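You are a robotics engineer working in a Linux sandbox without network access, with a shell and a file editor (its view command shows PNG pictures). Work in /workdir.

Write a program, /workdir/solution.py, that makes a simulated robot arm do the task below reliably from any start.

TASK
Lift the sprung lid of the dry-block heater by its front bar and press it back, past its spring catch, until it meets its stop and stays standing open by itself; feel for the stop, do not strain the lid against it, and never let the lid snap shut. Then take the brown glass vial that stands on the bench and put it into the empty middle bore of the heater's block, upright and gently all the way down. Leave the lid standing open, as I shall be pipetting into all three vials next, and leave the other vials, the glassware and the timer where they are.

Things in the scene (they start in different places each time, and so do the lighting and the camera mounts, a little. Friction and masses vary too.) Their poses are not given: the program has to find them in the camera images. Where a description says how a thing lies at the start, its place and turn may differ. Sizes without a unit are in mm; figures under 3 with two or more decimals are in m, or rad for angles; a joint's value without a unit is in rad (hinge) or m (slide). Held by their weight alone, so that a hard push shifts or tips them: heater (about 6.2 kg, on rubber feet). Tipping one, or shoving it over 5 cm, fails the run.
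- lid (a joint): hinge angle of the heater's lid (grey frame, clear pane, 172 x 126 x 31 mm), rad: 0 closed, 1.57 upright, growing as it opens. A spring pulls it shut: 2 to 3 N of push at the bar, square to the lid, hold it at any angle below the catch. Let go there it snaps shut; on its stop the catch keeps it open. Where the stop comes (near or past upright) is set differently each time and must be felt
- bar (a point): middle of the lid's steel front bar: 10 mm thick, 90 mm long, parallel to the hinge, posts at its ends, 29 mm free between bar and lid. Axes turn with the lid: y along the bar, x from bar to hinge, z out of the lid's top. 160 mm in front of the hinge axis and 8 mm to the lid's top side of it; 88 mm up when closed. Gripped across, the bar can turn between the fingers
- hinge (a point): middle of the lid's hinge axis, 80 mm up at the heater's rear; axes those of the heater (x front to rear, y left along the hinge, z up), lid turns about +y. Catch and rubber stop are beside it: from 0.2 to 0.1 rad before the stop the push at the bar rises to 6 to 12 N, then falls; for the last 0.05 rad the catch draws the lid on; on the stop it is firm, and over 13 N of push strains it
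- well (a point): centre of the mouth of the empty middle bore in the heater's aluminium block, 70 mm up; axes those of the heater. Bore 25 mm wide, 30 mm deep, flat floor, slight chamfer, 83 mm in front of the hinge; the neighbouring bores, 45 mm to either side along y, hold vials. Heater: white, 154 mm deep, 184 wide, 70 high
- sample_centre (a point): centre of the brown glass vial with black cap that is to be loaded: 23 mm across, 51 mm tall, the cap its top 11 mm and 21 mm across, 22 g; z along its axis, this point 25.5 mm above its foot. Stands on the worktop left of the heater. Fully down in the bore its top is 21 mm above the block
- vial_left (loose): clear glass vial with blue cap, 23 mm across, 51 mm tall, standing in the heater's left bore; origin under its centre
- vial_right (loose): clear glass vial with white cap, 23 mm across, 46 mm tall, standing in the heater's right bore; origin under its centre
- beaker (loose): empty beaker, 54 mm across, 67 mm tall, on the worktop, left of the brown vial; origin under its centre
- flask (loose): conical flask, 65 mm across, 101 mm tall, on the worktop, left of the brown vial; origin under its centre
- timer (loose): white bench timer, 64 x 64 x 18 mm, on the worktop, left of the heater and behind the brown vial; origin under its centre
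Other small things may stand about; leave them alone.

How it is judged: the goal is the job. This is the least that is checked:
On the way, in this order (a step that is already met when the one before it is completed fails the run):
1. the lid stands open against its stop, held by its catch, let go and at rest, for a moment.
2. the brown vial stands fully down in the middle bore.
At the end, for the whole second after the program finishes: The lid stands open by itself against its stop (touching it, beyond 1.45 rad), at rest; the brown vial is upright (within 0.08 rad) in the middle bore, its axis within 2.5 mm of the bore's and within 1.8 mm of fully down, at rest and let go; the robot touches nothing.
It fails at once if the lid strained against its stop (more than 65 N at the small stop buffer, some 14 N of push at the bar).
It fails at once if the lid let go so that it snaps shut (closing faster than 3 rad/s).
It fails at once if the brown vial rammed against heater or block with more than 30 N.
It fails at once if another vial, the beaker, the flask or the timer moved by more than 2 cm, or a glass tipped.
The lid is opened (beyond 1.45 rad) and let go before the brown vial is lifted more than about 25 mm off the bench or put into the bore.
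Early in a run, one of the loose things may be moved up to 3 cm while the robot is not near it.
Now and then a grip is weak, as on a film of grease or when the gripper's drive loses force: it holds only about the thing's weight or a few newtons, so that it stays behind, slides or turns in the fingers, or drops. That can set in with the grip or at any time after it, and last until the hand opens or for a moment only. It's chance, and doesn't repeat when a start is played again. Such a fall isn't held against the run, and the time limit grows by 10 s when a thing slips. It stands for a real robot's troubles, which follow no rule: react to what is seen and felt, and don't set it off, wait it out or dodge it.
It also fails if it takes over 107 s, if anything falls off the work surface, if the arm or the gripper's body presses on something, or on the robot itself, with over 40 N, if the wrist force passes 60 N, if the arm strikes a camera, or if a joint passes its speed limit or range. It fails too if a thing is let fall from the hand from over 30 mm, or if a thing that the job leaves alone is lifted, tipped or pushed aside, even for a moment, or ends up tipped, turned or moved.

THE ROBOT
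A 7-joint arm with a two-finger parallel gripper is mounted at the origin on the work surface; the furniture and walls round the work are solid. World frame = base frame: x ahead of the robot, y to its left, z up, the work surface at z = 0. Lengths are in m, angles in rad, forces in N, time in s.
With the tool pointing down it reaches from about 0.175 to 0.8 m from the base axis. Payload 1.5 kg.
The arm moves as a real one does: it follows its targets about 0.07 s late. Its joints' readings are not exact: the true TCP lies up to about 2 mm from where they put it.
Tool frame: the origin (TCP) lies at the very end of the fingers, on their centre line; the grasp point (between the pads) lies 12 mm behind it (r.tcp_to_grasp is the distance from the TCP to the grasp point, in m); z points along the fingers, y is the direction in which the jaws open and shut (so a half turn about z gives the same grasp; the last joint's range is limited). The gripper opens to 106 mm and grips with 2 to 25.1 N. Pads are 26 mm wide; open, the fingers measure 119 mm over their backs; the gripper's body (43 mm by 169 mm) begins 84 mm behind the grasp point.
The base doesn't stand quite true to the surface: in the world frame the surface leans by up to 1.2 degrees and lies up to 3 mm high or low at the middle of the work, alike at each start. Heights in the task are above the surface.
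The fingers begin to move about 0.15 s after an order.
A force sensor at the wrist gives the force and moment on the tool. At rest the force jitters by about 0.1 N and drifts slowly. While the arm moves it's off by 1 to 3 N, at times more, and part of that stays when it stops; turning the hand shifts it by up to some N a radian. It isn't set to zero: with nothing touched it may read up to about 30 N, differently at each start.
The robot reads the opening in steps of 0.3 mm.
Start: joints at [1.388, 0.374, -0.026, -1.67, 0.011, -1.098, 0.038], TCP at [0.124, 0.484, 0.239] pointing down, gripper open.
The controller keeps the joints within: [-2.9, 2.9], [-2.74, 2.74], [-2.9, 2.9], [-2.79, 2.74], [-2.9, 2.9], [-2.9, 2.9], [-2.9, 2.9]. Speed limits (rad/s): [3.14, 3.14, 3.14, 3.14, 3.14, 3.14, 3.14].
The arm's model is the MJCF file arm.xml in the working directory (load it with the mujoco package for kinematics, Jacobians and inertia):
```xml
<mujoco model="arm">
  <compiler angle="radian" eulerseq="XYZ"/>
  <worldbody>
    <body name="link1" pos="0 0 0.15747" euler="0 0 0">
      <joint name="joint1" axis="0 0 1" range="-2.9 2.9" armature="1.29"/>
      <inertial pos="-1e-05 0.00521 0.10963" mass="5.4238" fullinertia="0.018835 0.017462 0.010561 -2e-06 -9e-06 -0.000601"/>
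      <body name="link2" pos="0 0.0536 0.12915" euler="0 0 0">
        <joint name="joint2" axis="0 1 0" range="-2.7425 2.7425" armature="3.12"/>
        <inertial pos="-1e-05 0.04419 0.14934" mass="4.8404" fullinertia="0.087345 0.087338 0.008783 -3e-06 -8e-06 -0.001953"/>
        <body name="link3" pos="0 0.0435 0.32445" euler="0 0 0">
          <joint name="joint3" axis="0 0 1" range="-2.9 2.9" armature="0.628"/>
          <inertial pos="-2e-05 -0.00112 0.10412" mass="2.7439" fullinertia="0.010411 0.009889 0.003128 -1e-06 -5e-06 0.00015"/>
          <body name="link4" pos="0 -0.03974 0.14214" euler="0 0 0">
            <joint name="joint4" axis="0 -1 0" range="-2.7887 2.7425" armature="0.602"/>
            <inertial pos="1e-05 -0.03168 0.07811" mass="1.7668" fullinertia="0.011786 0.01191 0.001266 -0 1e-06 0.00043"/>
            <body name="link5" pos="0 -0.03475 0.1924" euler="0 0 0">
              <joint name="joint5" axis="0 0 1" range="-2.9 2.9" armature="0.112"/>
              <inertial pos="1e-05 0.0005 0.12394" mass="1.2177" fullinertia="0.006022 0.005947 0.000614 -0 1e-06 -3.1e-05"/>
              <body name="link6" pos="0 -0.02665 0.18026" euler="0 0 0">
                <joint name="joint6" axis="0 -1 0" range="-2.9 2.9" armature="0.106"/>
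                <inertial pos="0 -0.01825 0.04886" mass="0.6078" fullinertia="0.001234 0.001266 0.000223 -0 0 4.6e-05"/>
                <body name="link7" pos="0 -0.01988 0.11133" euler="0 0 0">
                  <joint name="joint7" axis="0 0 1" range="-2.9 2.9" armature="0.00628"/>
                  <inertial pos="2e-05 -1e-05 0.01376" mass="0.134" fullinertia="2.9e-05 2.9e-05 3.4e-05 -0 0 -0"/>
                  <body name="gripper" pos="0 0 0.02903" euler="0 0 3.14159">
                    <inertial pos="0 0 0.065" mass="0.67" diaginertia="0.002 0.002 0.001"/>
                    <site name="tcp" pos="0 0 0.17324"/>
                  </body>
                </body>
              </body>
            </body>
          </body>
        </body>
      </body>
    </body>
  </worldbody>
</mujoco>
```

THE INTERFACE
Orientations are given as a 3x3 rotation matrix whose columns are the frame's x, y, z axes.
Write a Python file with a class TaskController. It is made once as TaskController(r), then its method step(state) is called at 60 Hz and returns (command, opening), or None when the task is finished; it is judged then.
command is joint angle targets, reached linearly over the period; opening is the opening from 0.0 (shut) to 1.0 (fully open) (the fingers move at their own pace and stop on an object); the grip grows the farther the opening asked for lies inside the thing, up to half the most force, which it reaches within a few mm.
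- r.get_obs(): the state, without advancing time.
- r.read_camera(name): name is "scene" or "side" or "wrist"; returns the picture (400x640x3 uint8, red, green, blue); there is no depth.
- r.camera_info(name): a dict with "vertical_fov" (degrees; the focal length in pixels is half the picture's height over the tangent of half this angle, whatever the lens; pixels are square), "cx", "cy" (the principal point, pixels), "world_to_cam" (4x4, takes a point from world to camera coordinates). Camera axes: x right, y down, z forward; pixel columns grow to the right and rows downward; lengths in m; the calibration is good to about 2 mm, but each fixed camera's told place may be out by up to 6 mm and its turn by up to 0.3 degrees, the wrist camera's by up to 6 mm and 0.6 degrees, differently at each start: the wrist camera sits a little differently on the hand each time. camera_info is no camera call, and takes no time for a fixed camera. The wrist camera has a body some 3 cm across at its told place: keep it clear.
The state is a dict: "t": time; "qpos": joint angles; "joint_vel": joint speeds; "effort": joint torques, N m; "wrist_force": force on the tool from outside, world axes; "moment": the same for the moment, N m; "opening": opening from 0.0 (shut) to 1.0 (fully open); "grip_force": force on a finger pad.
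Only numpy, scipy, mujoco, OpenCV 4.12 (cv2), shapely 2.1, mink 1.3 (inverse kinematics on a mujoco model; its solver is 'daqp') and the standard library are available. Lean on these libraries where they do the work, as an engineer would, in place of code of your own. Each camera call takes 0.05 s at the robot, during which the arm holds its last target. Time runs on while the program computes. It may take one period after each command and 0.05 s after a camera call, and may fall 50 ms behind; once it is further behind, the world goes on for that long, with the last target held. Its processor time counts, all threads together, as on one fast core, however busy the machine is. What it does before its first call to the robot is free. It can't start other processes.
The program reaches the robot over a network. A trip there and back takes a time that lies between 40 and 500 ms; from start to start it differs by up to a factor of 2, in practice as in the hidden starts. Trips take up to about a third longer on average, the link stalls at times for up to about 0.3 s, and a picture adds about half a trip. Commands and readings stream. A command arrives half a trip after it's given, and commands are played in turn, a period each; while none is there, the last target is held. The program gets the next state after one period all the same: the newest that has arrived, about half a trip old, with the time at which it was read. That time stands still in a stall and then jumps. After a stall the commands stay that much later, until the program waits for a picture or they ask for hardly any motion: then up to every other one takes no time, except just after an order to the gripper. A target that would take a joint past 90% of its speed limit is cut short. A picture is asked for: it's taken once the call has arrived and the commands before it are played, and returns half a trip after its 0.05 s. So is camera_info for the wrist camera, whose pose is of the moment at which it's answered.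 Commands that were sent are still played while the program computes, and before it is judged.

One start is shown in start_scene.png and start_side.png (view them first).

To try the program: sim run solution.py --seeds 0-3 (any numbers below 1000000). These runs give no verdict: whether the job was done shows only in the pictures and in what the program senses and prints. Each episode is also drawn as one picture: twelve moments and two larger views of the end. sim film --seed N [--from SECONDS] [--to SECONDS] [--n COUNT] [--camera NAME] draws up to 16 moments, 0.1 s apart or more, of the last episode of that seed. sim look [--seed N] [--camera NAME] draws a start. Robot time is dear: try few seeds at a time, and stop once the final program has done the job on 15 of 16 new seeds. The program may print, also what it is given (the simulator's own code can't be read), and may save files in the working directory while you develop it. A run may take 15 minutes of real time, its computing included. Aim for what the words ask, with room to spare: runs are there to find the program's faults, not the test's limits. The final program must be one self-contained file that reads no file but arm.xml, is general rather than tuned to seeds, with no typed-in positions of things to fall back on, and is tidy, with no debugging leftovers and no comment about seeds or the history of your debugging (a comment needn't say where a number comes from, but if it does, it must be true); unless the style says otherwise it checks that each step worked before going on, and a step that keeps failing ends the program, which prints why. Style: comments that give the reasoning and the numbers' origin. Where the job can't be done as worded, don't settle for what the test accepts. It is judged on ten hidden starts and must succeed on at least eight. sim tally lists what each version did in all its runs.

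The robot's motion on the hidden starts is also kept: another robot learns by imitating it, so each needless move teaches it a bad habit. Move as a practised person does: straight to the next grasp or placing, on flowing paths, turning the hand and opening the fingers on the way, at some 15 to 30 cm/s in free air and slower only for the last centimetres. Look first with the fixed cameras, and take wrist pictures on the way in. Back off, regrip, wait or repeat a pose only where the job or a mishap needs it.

View /workdir/start_scene.png

View /workdir/start_side.png

```bash
cd /workdir; ls -la; cat arm.xml | head -5; sim --help; sim run --help; sim look --help; sim film --help; nproc; python -V
```

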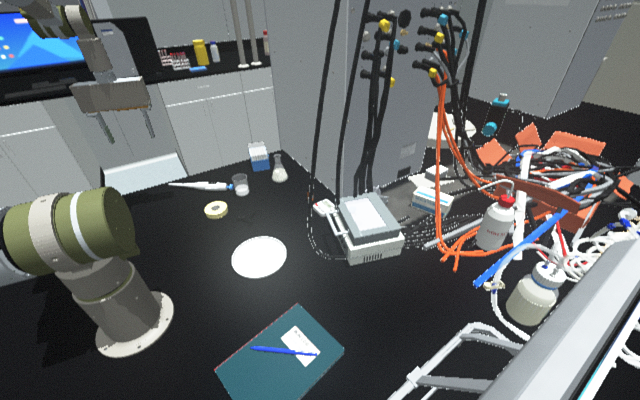

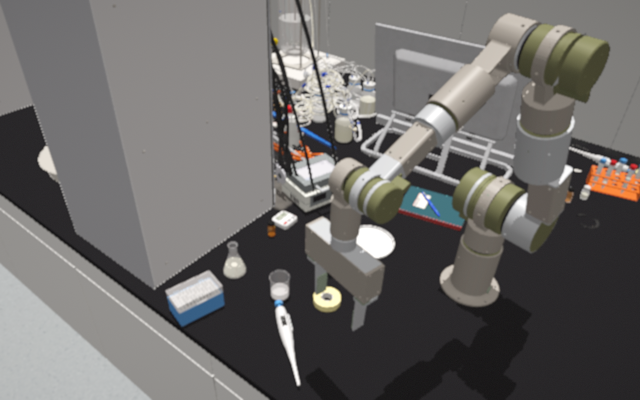

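```text
total 764
drwxr-xr-x  3 agent agent   4096 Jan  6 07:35 .
drwxr-xr-x 23 root  root    4096 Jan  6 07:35 ..
-rw-r--r--  1 agent agent   2411 Jan  1  1970 arm.xml
drwxr-xr-x  2 agent agent   4096 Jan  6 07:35 pics
-rw-r--r--  1 agent agent 461800 Jan  1  1970 start_scene.png
-rw-r--r--  1 agent agent 302339 Jan  1  1970 start_side.png
<mujoco model="arm">
  <compiler angle="radian" eulerseq="XYZ"/>
  <worldbody>
    <body name="link1" pos="0 0 0.15747" euler="0 0 0">
      <joint name="joint1" axis="0 0 1" range="-2.9 2.9" armature="1.29"/>
usage: sim [-h] {run,look,film,tally} ...

positional arguments:
  {run,look,film,tally}

options:
  -h, --help            show this help message and exit
usage: sim run [-h] [--seeds SEEDS] [--film] program

positional arguments:
  program

options:
  -h, --help     show this help message and exit
  --seeds SEEDS
  --film
usage: sim look [-h] [--seed SEED] [--camera CAMERA]

options:
  -h, --help       show this help message and exit
  --seed SEED
  --camera CAMERA
usage: sim film [-h] [--seed SEED] [--from START] [--to STOP] [--n N]
                [--camera CAMERA]

options:
  -h, --help       show this help message and exit
  --seed SEED
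  --from START
  --to STOP
  --n N
  --camera CAMERA
4
Python 3.13.15
```

```bash
cd /workdir; ls pics; for s in 0 1 2; do sim look --seed $s; done; sim look --seed 0 --camera wrist; ls pics; sim tally
```

```text
picture: /workdir/pics/look_1.png
picture: /workdir/pics/look_2.png
picture: /workdir/pics/look_3.png
picture: /workdir/pics/look_4.png
look_1.png
look_2.png
look_3.png
look_4.png
no runs yet
```

View /workdir/pics/look_1.png

View /workdir/pics/look_2.png

View /workdir/pics/look_4.png

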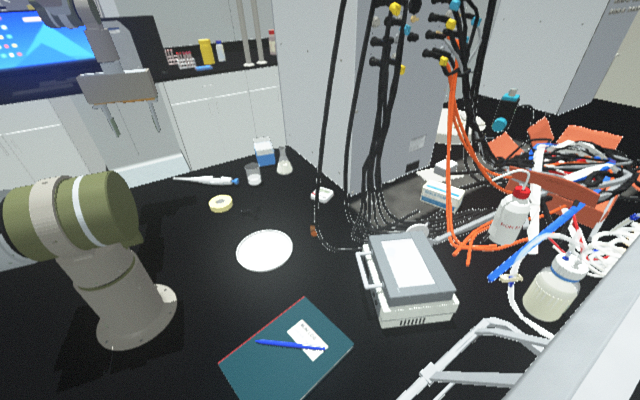

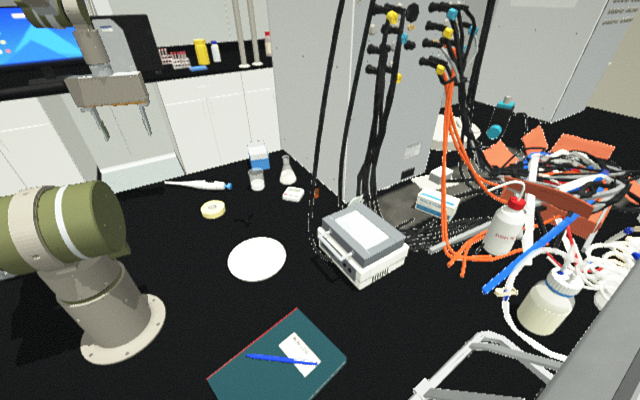

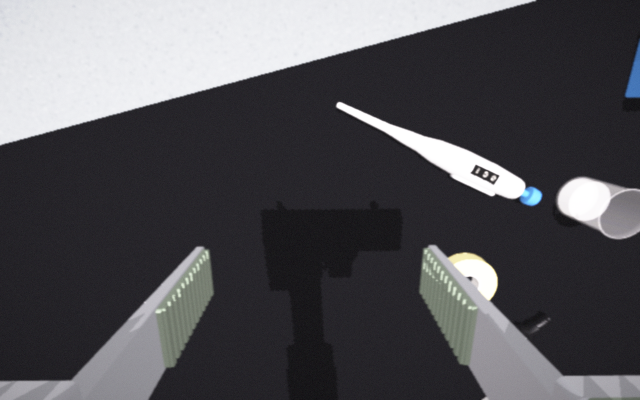

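```bash
cd /workdir; mkdir -p dev data; cat > dev/probe0.py <<'E'
import numpy as np, cv2, pickle, time, os
class TaskController:
    def __init__(s, r):
        s.r=r; s.n=0
        print([a for a in dir(r) if not a.startswith('_')])
        o=r.get_obs(); print(o)
        d={'obs':o}
        for c in ['scene','side','wrist']:
            d[c]=(r.read_camera(c), r.camera_info(c)); print(c,d[c][1], r.get_obs()['t'])
        k=len([f for f in os.listdir('/workdir/data') if f.startswith('p0_')])
        pickle.dump(d,open(f'/workdir/data/p0_{time.time_ns()}.pkl','wb'))
    def step(s, st):
        s.n+=1
        if s.n>3: return None
        print(st['t'])
        return st['qpos'],1.0
E
time sim run dev/probe0.py --seeds 0-1; ls data pics
```

```text
seed 0: ran (2.07 s)
  peaks (forces smoothed over 0.04 s; joint_speed as a share of its limit): {'wrist_N': 1.29, 'joint_speed': 0.03}
  printed:
    ['Unreachable', 'camera_info', 'get_obs', 'read_camera', 'tcp_to_grasp']
    {'t': 0.0, 'qpos': array([ 1.38846152,  0.38066698, -0.02518777, -1.67664704,  0.01272136,
           -1.09836077,  0.03780662]), 'joint_vel': array([-3.04583846e-03,  8.25763510e-03, -2.47762775e-05, -6.91603009e-03,
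            2.96654824e-03, -1.48209645e-03,  1.73020459e-04]), 'effort': array([-2.53332675e-01, -2.33209083e+01, -1.71678224e+00,  9.13594777e+00,
           -6.54582198e-01,  3.48305960e-02,  1.02658930e-02]), 'wrist_force': array([  8.14129369,  15.76596957, -26.41555118]), 'moment': array([ 0.42092803, -0.50726342, -0.17629144]), 'grip_force': 0.0, 'opening': 0.9994527269296092}
    scene {'vertical_fov': 69.27269682630386, 'cx': 322.54061530363435, 'cy': 201.91950529525832, 'world_to_cam': array([[ 0.84867999, -0.5280051 , -0.0308689 , -0.40645439],
           [-0.33572245, -0.49268097, -0.80284239,  0.25791373],
           [ 0.40869636,  0.69171965, -0.59539164,  0.6489675 ],
           [ 0.        ,  0.        ,  0.        ,  1.        ]])} 0.15
    side {'vertical_fov': 43.40326044732269, 'cx': 311.8237429793065, 'cy': 202.00805504271463, 'world_to_cam': array([[-0.79374924, -0.60820587, -0.0069112 ,  0.43444181],
           [-0.35055903,  0.46672939, -0.81195569,  0.22519529],
           [ 0.49706188, -0.64206643, -0.58367816,  1.39498552],
           [ 0.        ,  0.        ,  0.        ,  1.        ]])} 0.3417
    wrist {'vertical_fov': 62.39577977909865, 'cx': 317.01036916229486, 'cy': 201.5009715246104, 'world_to_cam': array([[ 9.68729633e-01, -2.48113280e-01, -1.64268844e-03,
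            -8.00126745e-04],
           [-2.36580011e-01, -9.25654322e-01,  2.95286259e-01,
             4.35595484e-01],
           [-7.47850039e-02, -2.85663922e-01, -9.55407414e-01,
             5.36610577e-01],
           [ 0.00000000e+00,  0.00000000e+00,  0.00000000e+00,
             1.00000000e+00]])} 0.6333
    0.6333
    0.6417
    0.6667
seed 1: ran (2.41 s)
  peaks (forces smoothed over 0.04 s; joint_speed as a share of its limit): {'wrist_N': 1.28, 'joint_speed': 0.03}
  printed:
    ['Unreachable', 'camera_info', 'get_obs', 'read_camera', 'tcp_to_grasp']
    {'t': 0.0, 'qpos': array([ 1.38846481,  0.38067   , -0.02519235, -1.67665032,  0.01272229,
           -1.09835207,  0.03780012]), 'joint_vel': array([-0.00284734,  0.00876176,  0.00256507, -0.0057417 ,  0.00313694,
           -0.00251248,  0.00056192]), 'effort': array([-2.51835496e-01, -2.33097679e+01, -1.71142662e+00,  9.14920921e+00,
           -6.44658442e-01,  3.91093026e-02,  1.00914638e-02]), 'wrist_force': array([  2.38052574, -14.94573907,  -6.80932937]), 'moment': array([-0.17184695,  0.03102526, -0.15626153]), 'grip_force': 0.0, 'opening': 0.9994527269296092}
    scene {'vertical_fov': 69.27269682630386, 'cx': 322.54061530363435, 'cy': 201.91950529525832, 'world_to_cam': array([[ 0.84720479, -0.53122733, -0.00644718, -0.4260523 ],
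           [-0.31928109, -0.49941711, -0.80538322,  0.26943285],
           [ 0.42462175,  0.68438299, -0.59271941,  0.62287164],
           [ 0.        ,  0.        ,  0.        ,  1.        ]])} 0.2083
    side {'vertical_fov': 43.40326044732269, 'cx': 311.8237429793065, 'cy': 202.00805504271463, 'world_to_cam': array([[-8.02535359e-01, -5.96604543e-01,  1.32344756e-04,
             4.30020418e-01],
           [-3.56051939e-01,  4.78772861e-01, -8.02498326e-01,
             2.23974760e-01],
           [ 4.78710784e-01, -6.44080404e-01, -5.96654354e-01,
             1.41367432e+00],
           [ 0.00000000e+00,  0.00000000e+00,  0.00000000e+00,
             1.00000000e+00]])} 0.4833
    wrist {'vertical_fov': 62.39577977909865, 'cx': 317.01036916229486, 'cy': 201.5009715246104, 'world_to_cam': array([[ 9.68721340e-01, -2.48145731e-01, -1.63153724e-03,
            -8.00466443e-04],
           [-2.36609711e-01, -9.25628419e-01,  2.95343655e-01,
             4.35567945e-01],
           [-7.47984643e-02, -2.85719664e-01, -9.55389692e-01,
             5.36605144e-01],
           [ 0.00000000e+00,  0.00000000e+00,  0.00000000e+00,
             1.00000000e+00]])} 0.9083
    0.9083
    0.925
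    0.9417
seed 0 drawn, picture: /workdir/pics/film_2_0.png
seed 1 drawn, picture: /workdir/pics/film_2_1.png
2 run
data:
p0_1799220984871812452.pkl
p0_1799220985040469453.pkl

pics:
film_2_0.png
film_2_1.png
look_1.png
look_2.png
look_3.png
look_4.png

real	0m13.210s
user	0m0.032s
sys	0m0.009s
```

```bash
cd /workdir; cat > dev/kin.py <<'E'
import numpy as np, mujoco
M=mujoco.MjModel.from_xml_path('/workdir/arm.xml'); D=mujoco.MjData(M)
def fk(q):
    D.qpos[:]=q; mujoco.mj_kinematics(M,D)
    T=np.eye(4); T[:3,:3]=D.site_xmat[0].reshape(3,3); T[:3,3]=D.site_xpos[0]; return T
E
cat > dev/a.py <<'E'
import pickle,glob,numpy as np,cv2
from kin import *
np.set_printoptions(precision=4,suppress=True)
for f in sorted(glob.glob('/workdir/data/p0_*')):
    d=pickle.load(open(f,'rb'))
    T=fk(d['obs']['qpos']); print(T)
    for c in ['scene','side','wrist']:
        C=np.linalg.inv(d[c][1]['world_to_cam']); print(c,C[:3,3])
    print(np.linalg.inv(T)@C)
    print(D.xpos)
E
cd dev; python a.py; cd ..; for s in 3 4 5 6 7 8 9 10 11 12 13 14; do sim look --seed $s; sim look --seed $s --camera side; done >/dev/null; ls pics
```

View /workdir/pics/film_2_0.png

```text
[[ 0.2468  0.969  -0.0048  0.1217]
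 [ 0.969  -0.2469 -0.0132  0.4811]
 [-0.014  -0.0014 -0.9999  0.2327]
 [ 0.      0.      0.      1.    ]]
scene [ 0.1663 -0.5364  0.5809]
side [-0.2696  1.0548  1.0001]
wrist [0.144  0.5563 0.3841]
[[-0.0013 -0.9595 -0.2819  0.0762]
 [ 1.     -0.0011 -0.0006  0.0028]
 [ 0.0003 -0.2819  0.9595 -0.1525]
 [ 0.      0.      0.      1.    ]]
[[ 0.      0.      0.    ]
 [ 0.      0.      0.1575]
 [-0.0527  0.0097  0.2866]
 [-0.0736  0.1362  0.5878]
 [-0.0252  0.18    0.7202]
 [ 0.0444  0.3392  0.6306]
 [ 0.1038  0.4894  0.5463]
 [ 0.1227  0.4838  0.4349]
 [ 0.1226  0.4834  0.4059]]
[[ 0.2468  0.969  -0.0048  0.1217]
 [ 0.969  -0.2469 -0.0132  0.4811]
 [-0.014  -0.0014 -0.9999  0.2327]
 [ 0.      0.      0.      1.    ]]
scene [ 0.1825 -0.5181  0.5834]
side [-0.2519  1.0598  1.0232]
wrist [0.144  0.5563 0.384 ]
[[-0.0013 -0.9594 -0.2819  0.0762]
 [ 1.     -0.0012 -0.0006  0.0028]
 [ 0.0003 -0.2819  0.9594 -0.1525]
 [ 0.      0.      0.      1.    ]]
[[ 0.      0.      0.    ]
 [ 0.      0.      0.1575]
 [-0.0527  0.0097  0.2866]
 [-0.0736  0.1362  0.5878]
 [-0.0252  0.18    0.7202]
 [ 0.0444  0.3392  0.6306]
 [ 0.1038  0.4894  0.5463]
 [ 0.1227  0.4838  0.4349]
 [ 0.1226  0.4834  0.4059]]
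film_2_0.png
film_2_1.png
look_1.png
look_10.png
look_11.png
look_12.png
look_13.png
look_14.png
look_15.png
look_16.png
look_17.png
look_18.png
look_19.png
look_2.png
look_20.png
look_21.png
look_22.png
look_23.png
look_24.png
look_25.png
look_26.png
look_27.png
look_28.png
look_3.png
look_4.png
look_5.png
look_6.png
look_7.png
look_8.png
look_9.png
```

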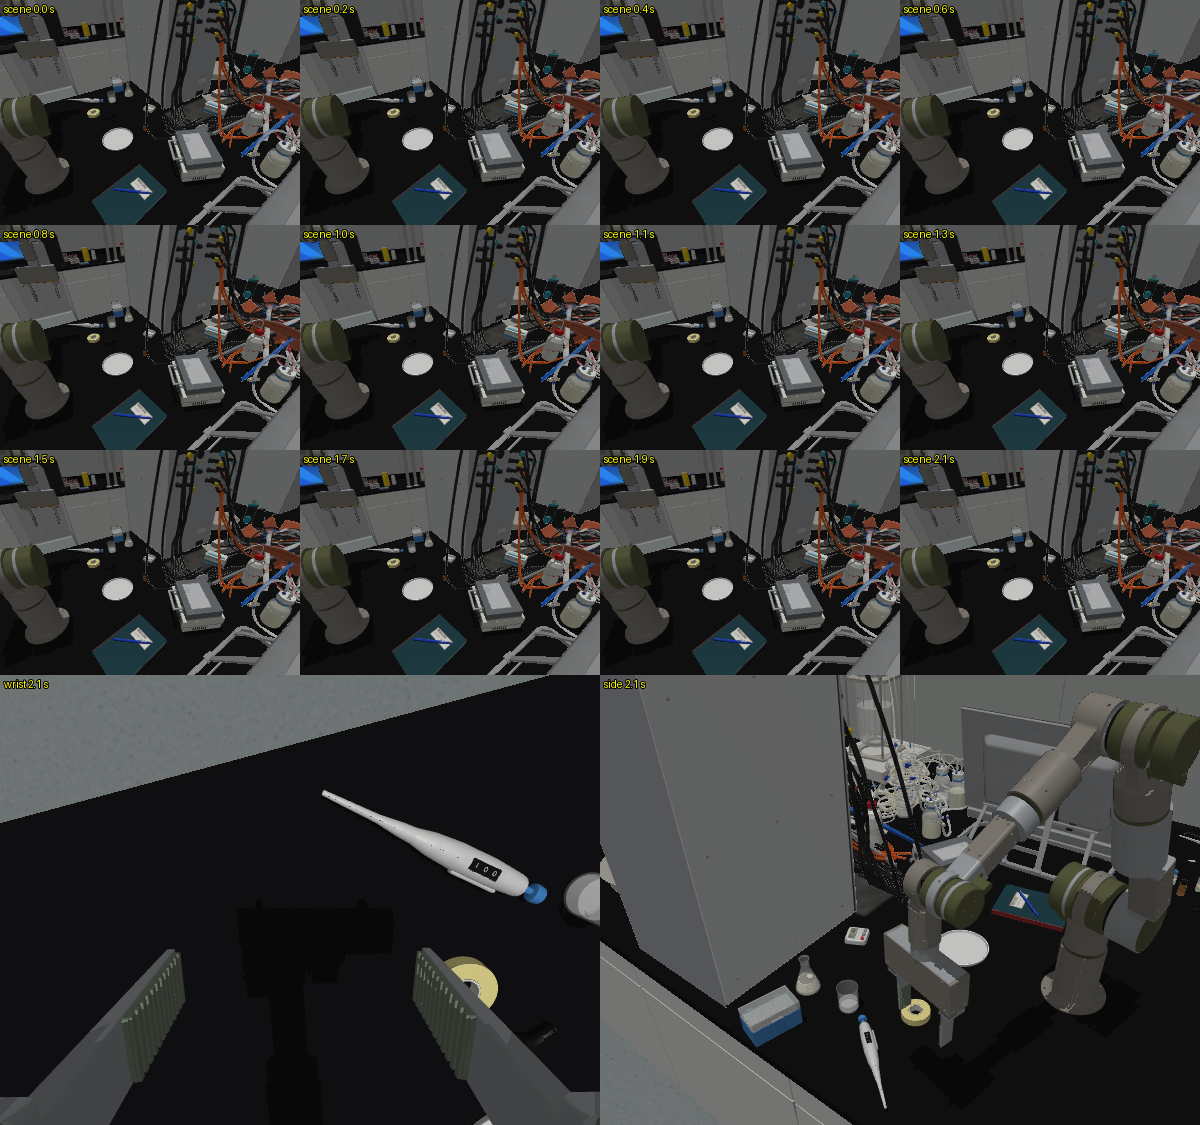

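```bash
cd /workdir; cat > dev/m.py <<'E'
import cv2,numpy as np
A=[cv2.resize(cv2.imread(f'pics/look_{5+2*i}.png')[130:350,220:500],None,fx=1.5,fy=1.5,interpolation=cv2.INTER_CUBIC) for i in range(12)]
cv2.imwrite('data/m1.png',np.vstack([np.hstack(A[i*4:i*4+4]) for i in range(3)]))
A=[cv2.resize(cv2.imread(f'pics/look_{6+2*i}.png')[120:330,190:430],None,fx=1.7,fy=1.7,interpolation=cv2.INTER_CUBIC) for i in range(12)]
cv2.imwrite('data/m2.png',np.vstack([np.hstack(A[i*4:i*4+4]) for i in range(3)]))
E
python dev/m.py
```

View /workdir/data/m1.png

View /workdir/data/m2.png

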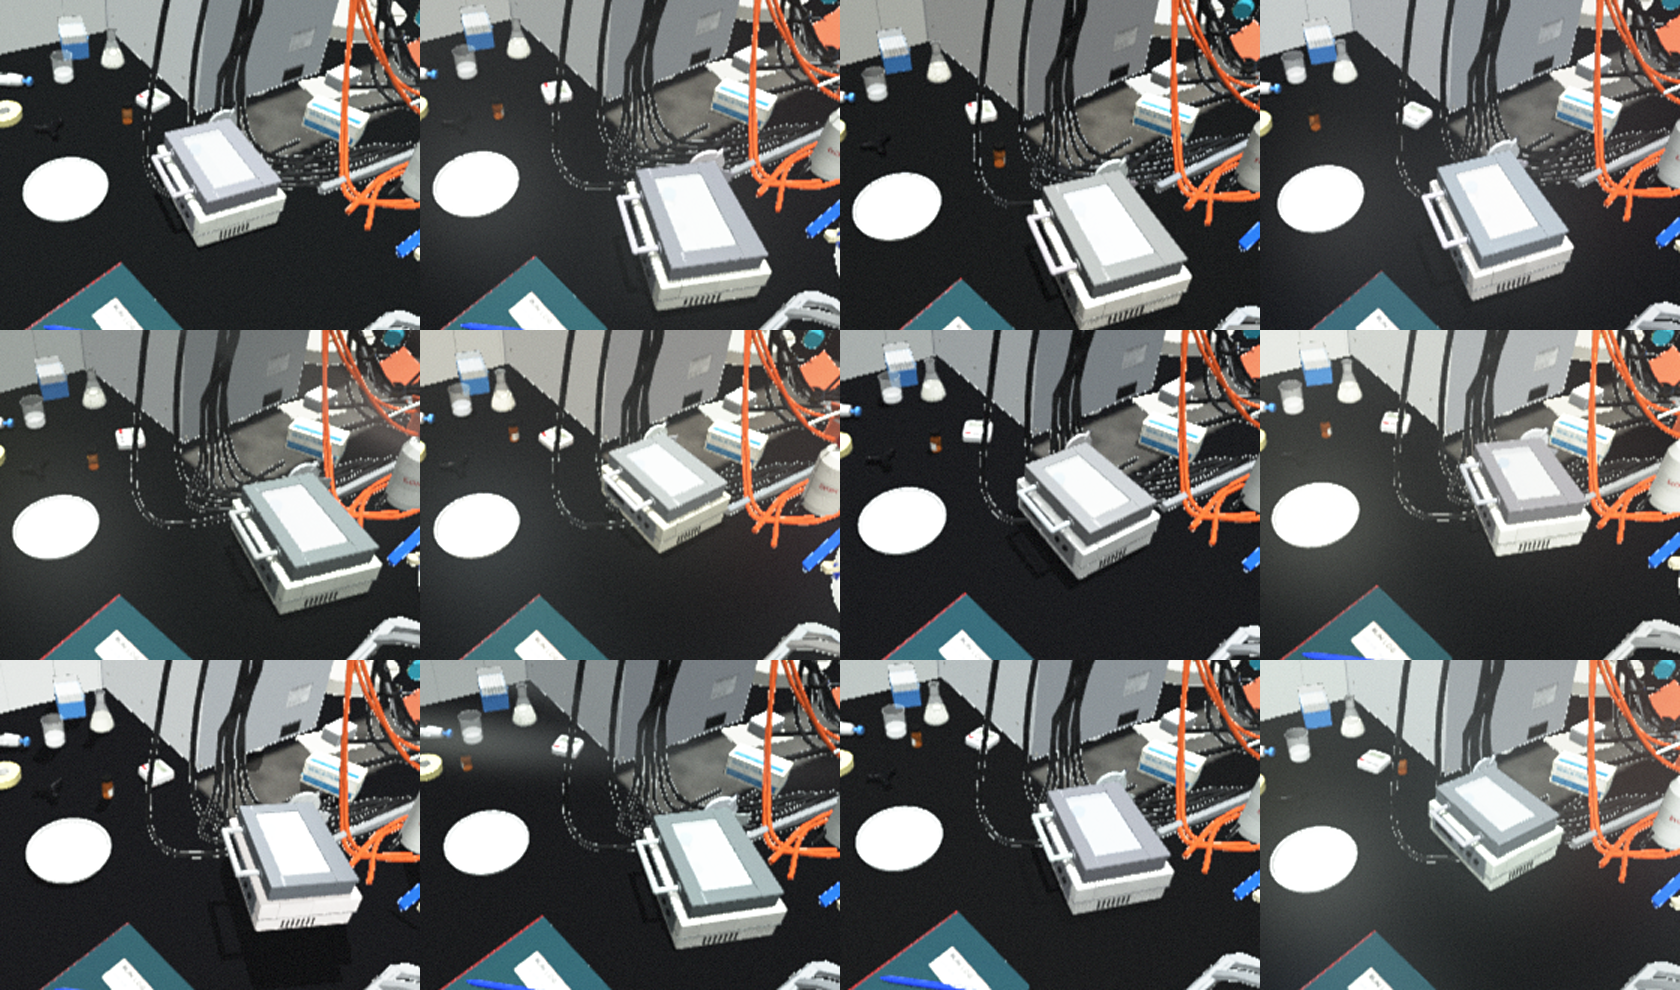

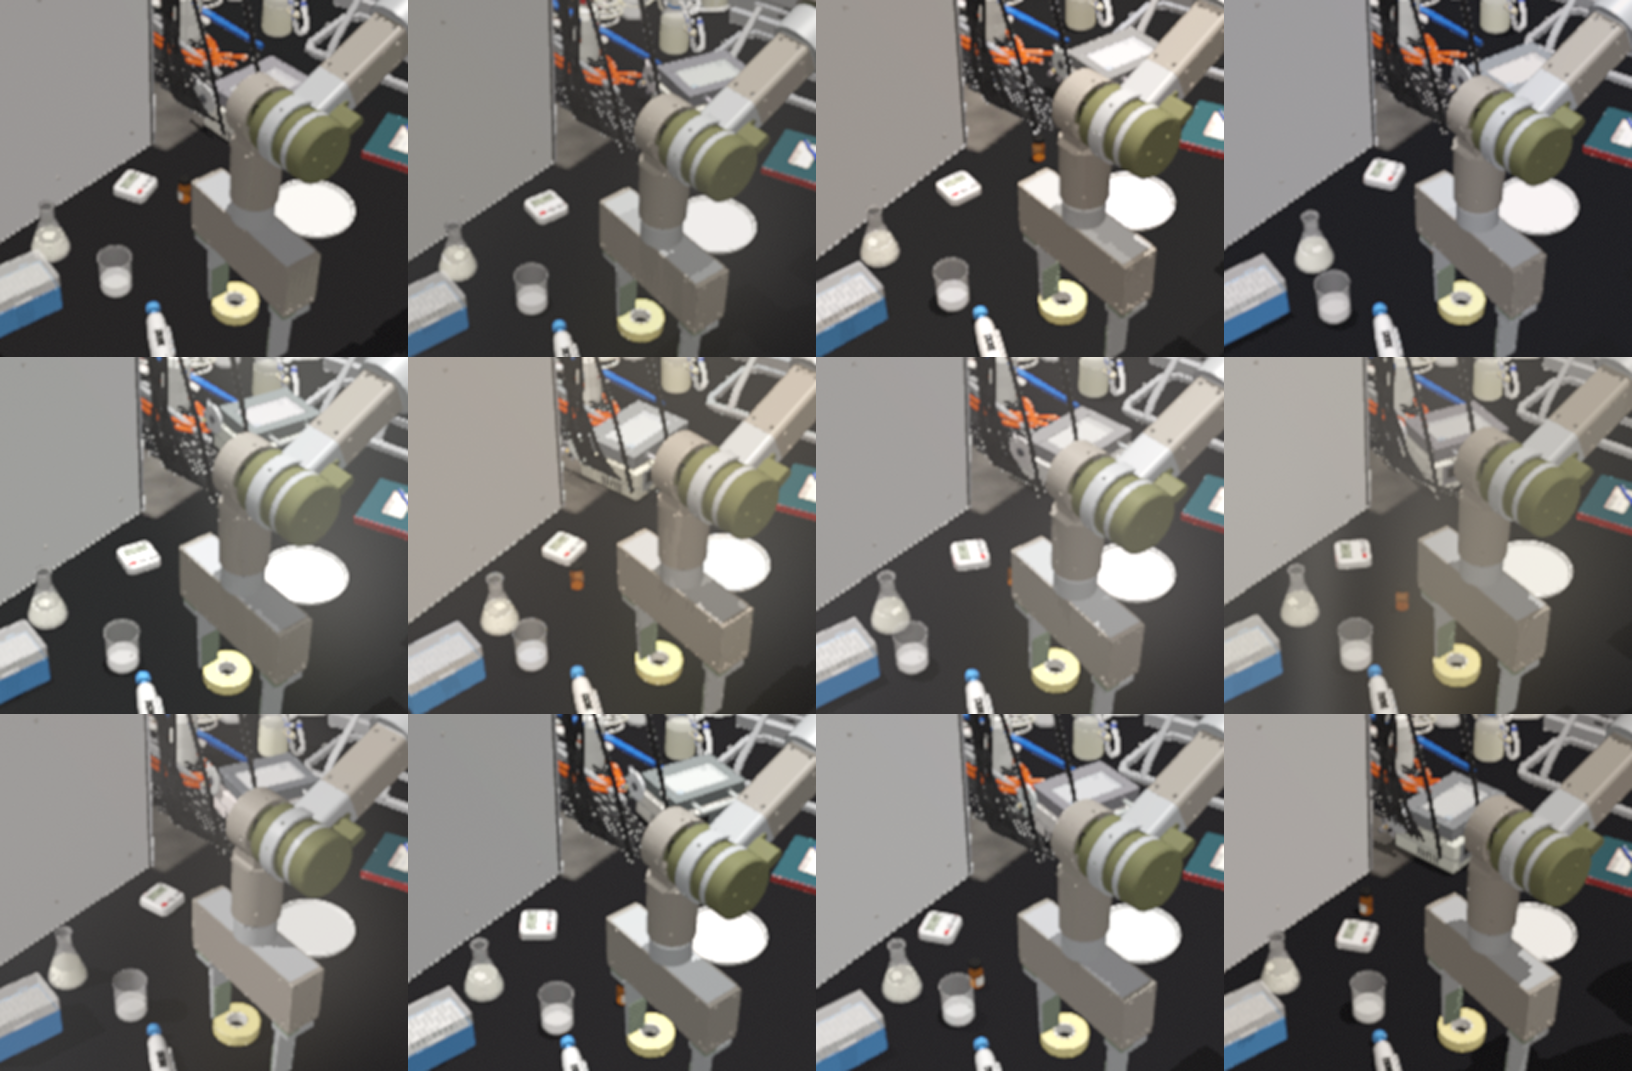

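```bash
cd /workdir; cat > dev/ortho.py <<'E'
import pickle,glob,numpy as np,cv2
def proj(info,P):
    f=200/np.tan(np.radians(info['vertical_fov'])/2); W=info['world_to_cam']
    c=P@W[:3,:3].T+W[:3,3]
    return np.stack([f*c[...,0]/c[...,2]+info['cx'],f*c[...,1]/c[...,2]+info['cy']],-1)
def ortho(img,info,z=0,x0=-.1,x1=1.0,y0=-.5,y1=.7,res=.0015):
    X,Y=np.meshgrid(np.arange(x1,x0,-res),np.arange(y1,y0,-res),indexing='ij')
    uv=proj(info,np.stack([X,Y,0*X+z],-1)).astype(np.float32)
    o=cv2.remap(img,uv[...,0],uv[...,1],cv2.INTER_LINEAR)
    for x in np.arange(np.ceil(x0*10),x1*10)/10:
        r=int((x1-x)/res); cv2.line(o,(0,r),(o.shape[1],r),(0,160,0),1); cv2.putText(o,f'{x:.1f}',(0,r),0,.4,(255,255,0))
    for y in np.arange(np.ceil(y0*10),y1*10)/10:
        r=int((y1-y)/res); cv2.line(o,(r,0),(r,o.shape[0]),(0,160,0),1); cv2.putText(o,f'{y:.1f}',(r,12),0,.4,(255,255,0))
    return o
if __name__=='__main__':
    d=pickle.load(open(sorted(glob.glob('/workdir/data/p0_*'))[0],'rb'))
    cv2.imwrite('data/o.png',np.hstack([ortho(*d['scene']),ortho(*d['side'])])[...,::-1])
E
python dev/ortho.py
```

View /workdir/data/o.png

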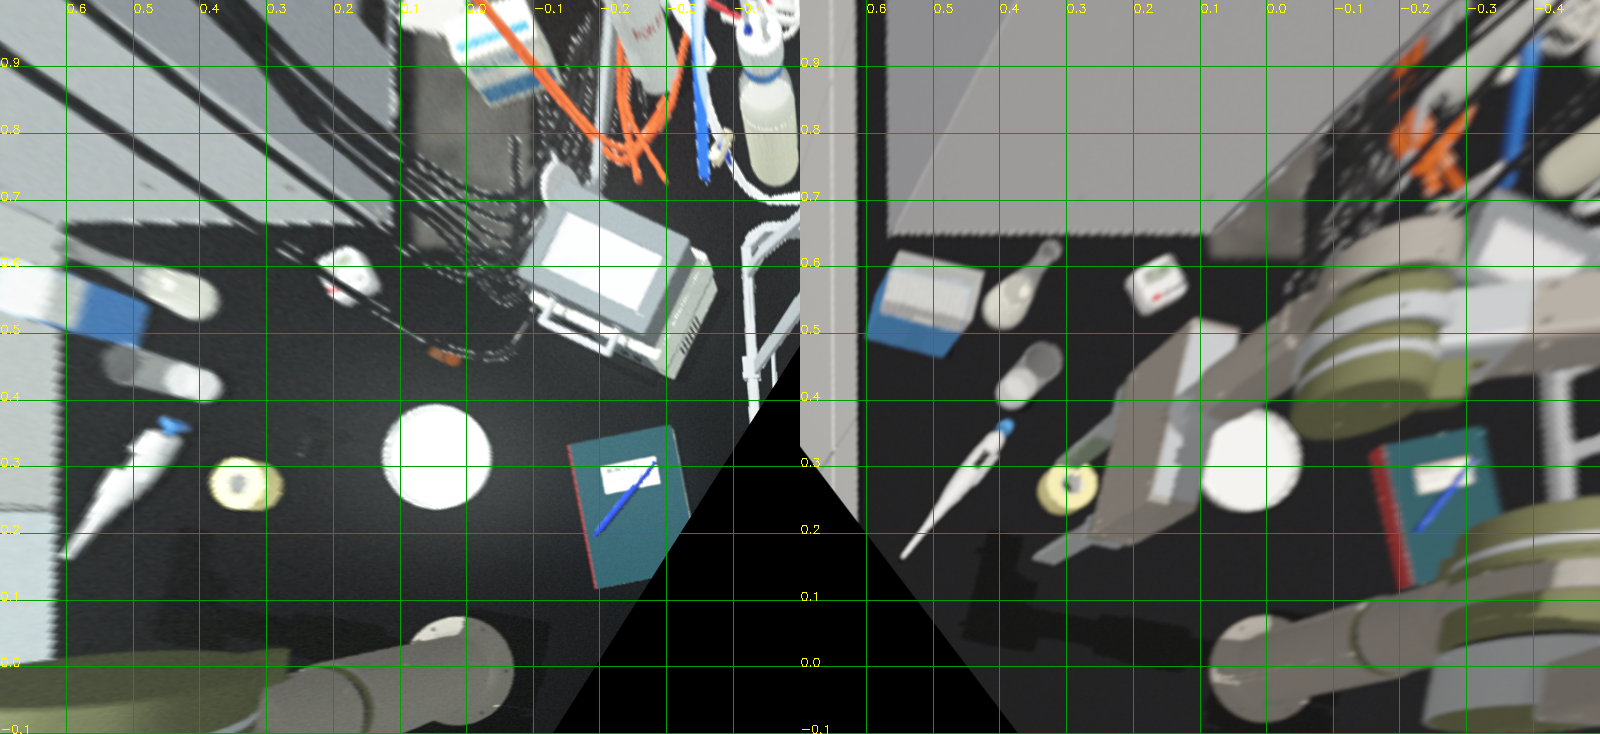

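```bash
cd /workdir; cat > dev/b.py <<'E'
import pickle,glob,numpy as np,cv2
d=pickle.load(open(sorted(glob.glob('/workdir/data/p0_*'))[1],'rb'))
def g(i): return (255*(i/255.)**0.55).astype(np.uint8)
a=cv2.resize(g(d['scene'][0])[0:300,270:470],None,fx=3.5,fy=3.5,interpolation=cv2.INTER_CUBIC)
b=cv2.resize(g(d['side'][0])[0:300,220:420],None,fx=3.5,fy=3.5,interpolation=cv2.INTER_CUBIC)
cv2.imwrite('data/o.png',np.hstack([a,b])[...,::-1])
E
python dev/b.py
```

View /workdir/data/o.png

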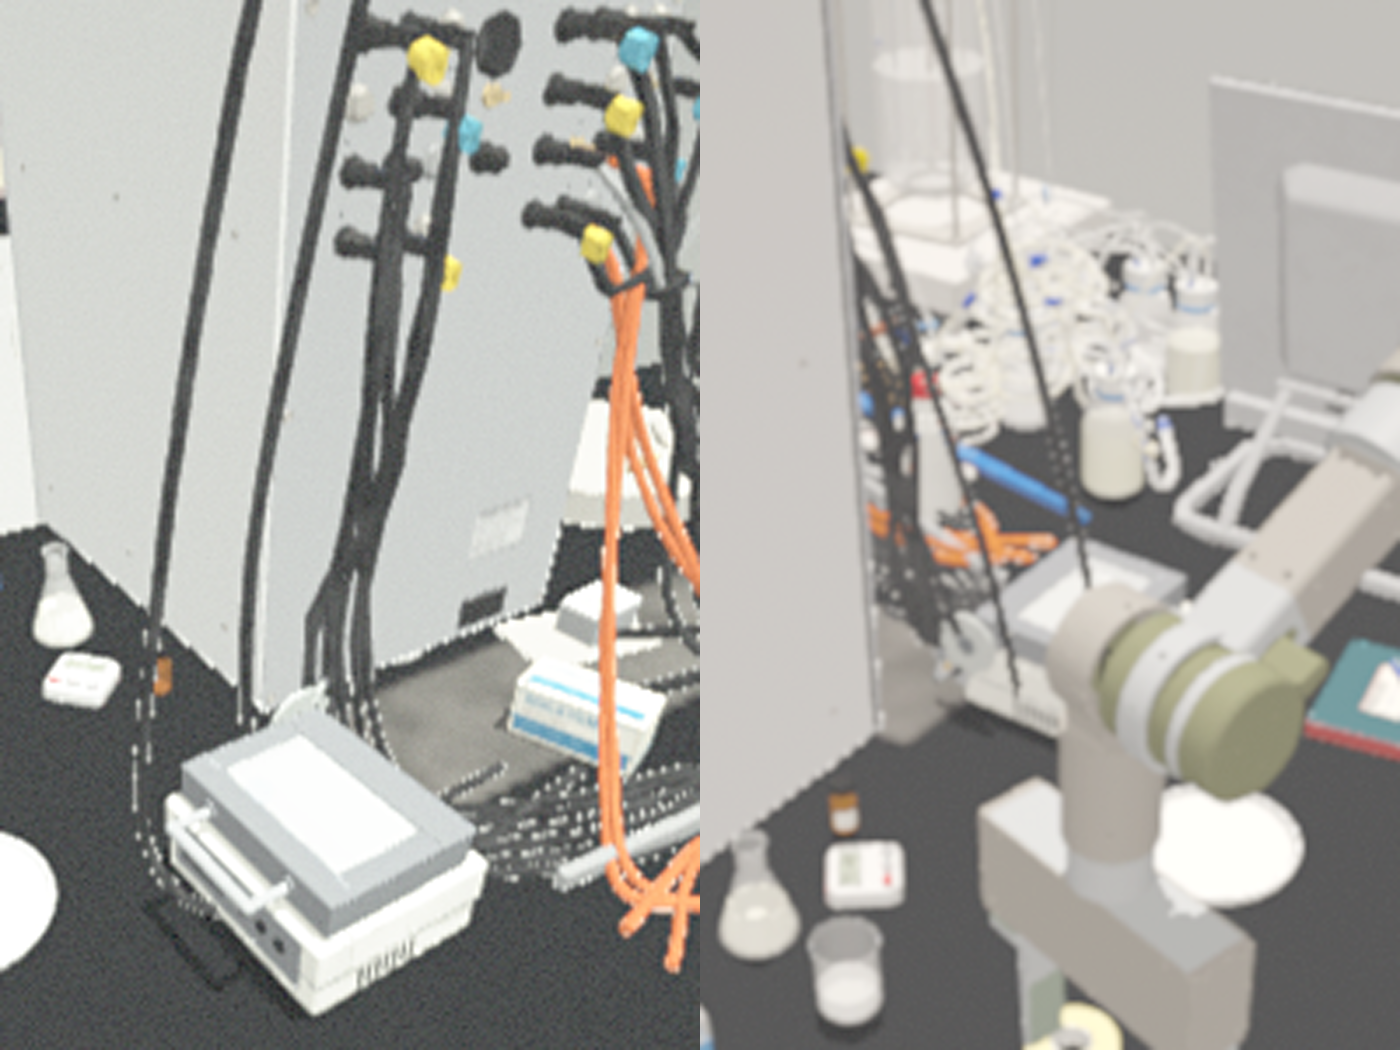

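```bash
cd /workdir; cat > dev/c.py <<'E'
import pickle,glob,numpy as np,cv2
np.set_printoptions(precision=3,suppress=True)
d=pickle.load(open(sorted(glob.glob('/workdir/data/p0_*'))[1],'rb'))
def ray(c,u,v):
    info=d[c][1]; f=200/np.tan(np.radians(info['vertical_fov'])/2); C=np.linalg.inv(info['world_to_cam'])
    r=C[:3,:3]@[(u-info['cx'])/f,(v-info['cy'])/f,1]; return C[:3,3],r/np.linalg.norm(r)
def tri(a,b):
    t=np.linalg.lstsq(np.c_[a[1],-b[1]],b[0]-a[0],rcond=None)[0]; p=a[0]+t[0]*a[1]; q=b[0]+t[1]*b[1]; return (p+q)/2,np.linalg.norm(p-q)
S=lambda u,v: ray('scene',270+u/3.5-.36,v/3.5-.36); B=lambda u,v: ray('side',220+(u-700)/3.5-.36,v/3.5-.36)
print('vial',tri(S(162,678),B(845,815)))
print('cab corner',tri(S(255,705),B(878,735)), tri(S(295,0),B(830,100)))
print('flask',tri(S(55,548),B(750,838)))
def curve(A,Bp):
    Bp=np.array(Bp,float); t=np.linspace(0,len(Bp)-1,400); Bq=np.c_[np.interp(t,range(len(Bp)),Bp[:,0]),np.interp(t,range(len(Bp)),Bp[:,1])]
    for a in A:
        print(min((tri(S(*a),B(*b)) for b in Bq),key=lambda x:x[1]))
curve([(255,0),(215,220),(180,420),(155,620),(140,760)],[(925,0),(985,170),(1030,350),(1065,470),(1090,590),(1100,650)])
print()
curve([(360,0),(310,250),(265,480),(245,700)],[(848,130),(890,270),(940,420),(985,560),(1018,690)])
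E
python dev/c.py
```

```text
vial (array([0.594, 0.191, 0.014]), np.float64(0.006384122896046727))
cab corner (array([0.637, 0.094, 0.024]), np.float64(0.005833946562153809)) (array([0.648, 0.086, 0.584]), np.float64(0.041840286313078734))
flask (array([0.558, 0.336, 0.105]), np.float64(0.0029359492785865225))
(array([0.563, 0.019, 0.567]), np.float64(0.0002795665077238941))
(array([0.535, 0.013, 0.464]), np.float64(0.0004739535725596351))
(array([0.505, 0.005, 0.354]), np.float64(6.733608673220797e-05))
(array([ 0.476, -0.007,  0.224]), np.float64(0.00019254124966177933))
(array([ 0.458, -0.019,  0.124]), np.float64(0.012457000524968282))

(array([0.663, 0.052, 0.564]), np.float64(0.0005095259573261133))
(array([0.628, 0.041, 0.432]), np.float64(0.00028164733882167644))
(array([0.588, 0.025, 0.287]), np.float64(0.0002576069066726642))
(array([ 0.559, -0.   ,  0.121]), np.float64(0.00037314572968408683))
```

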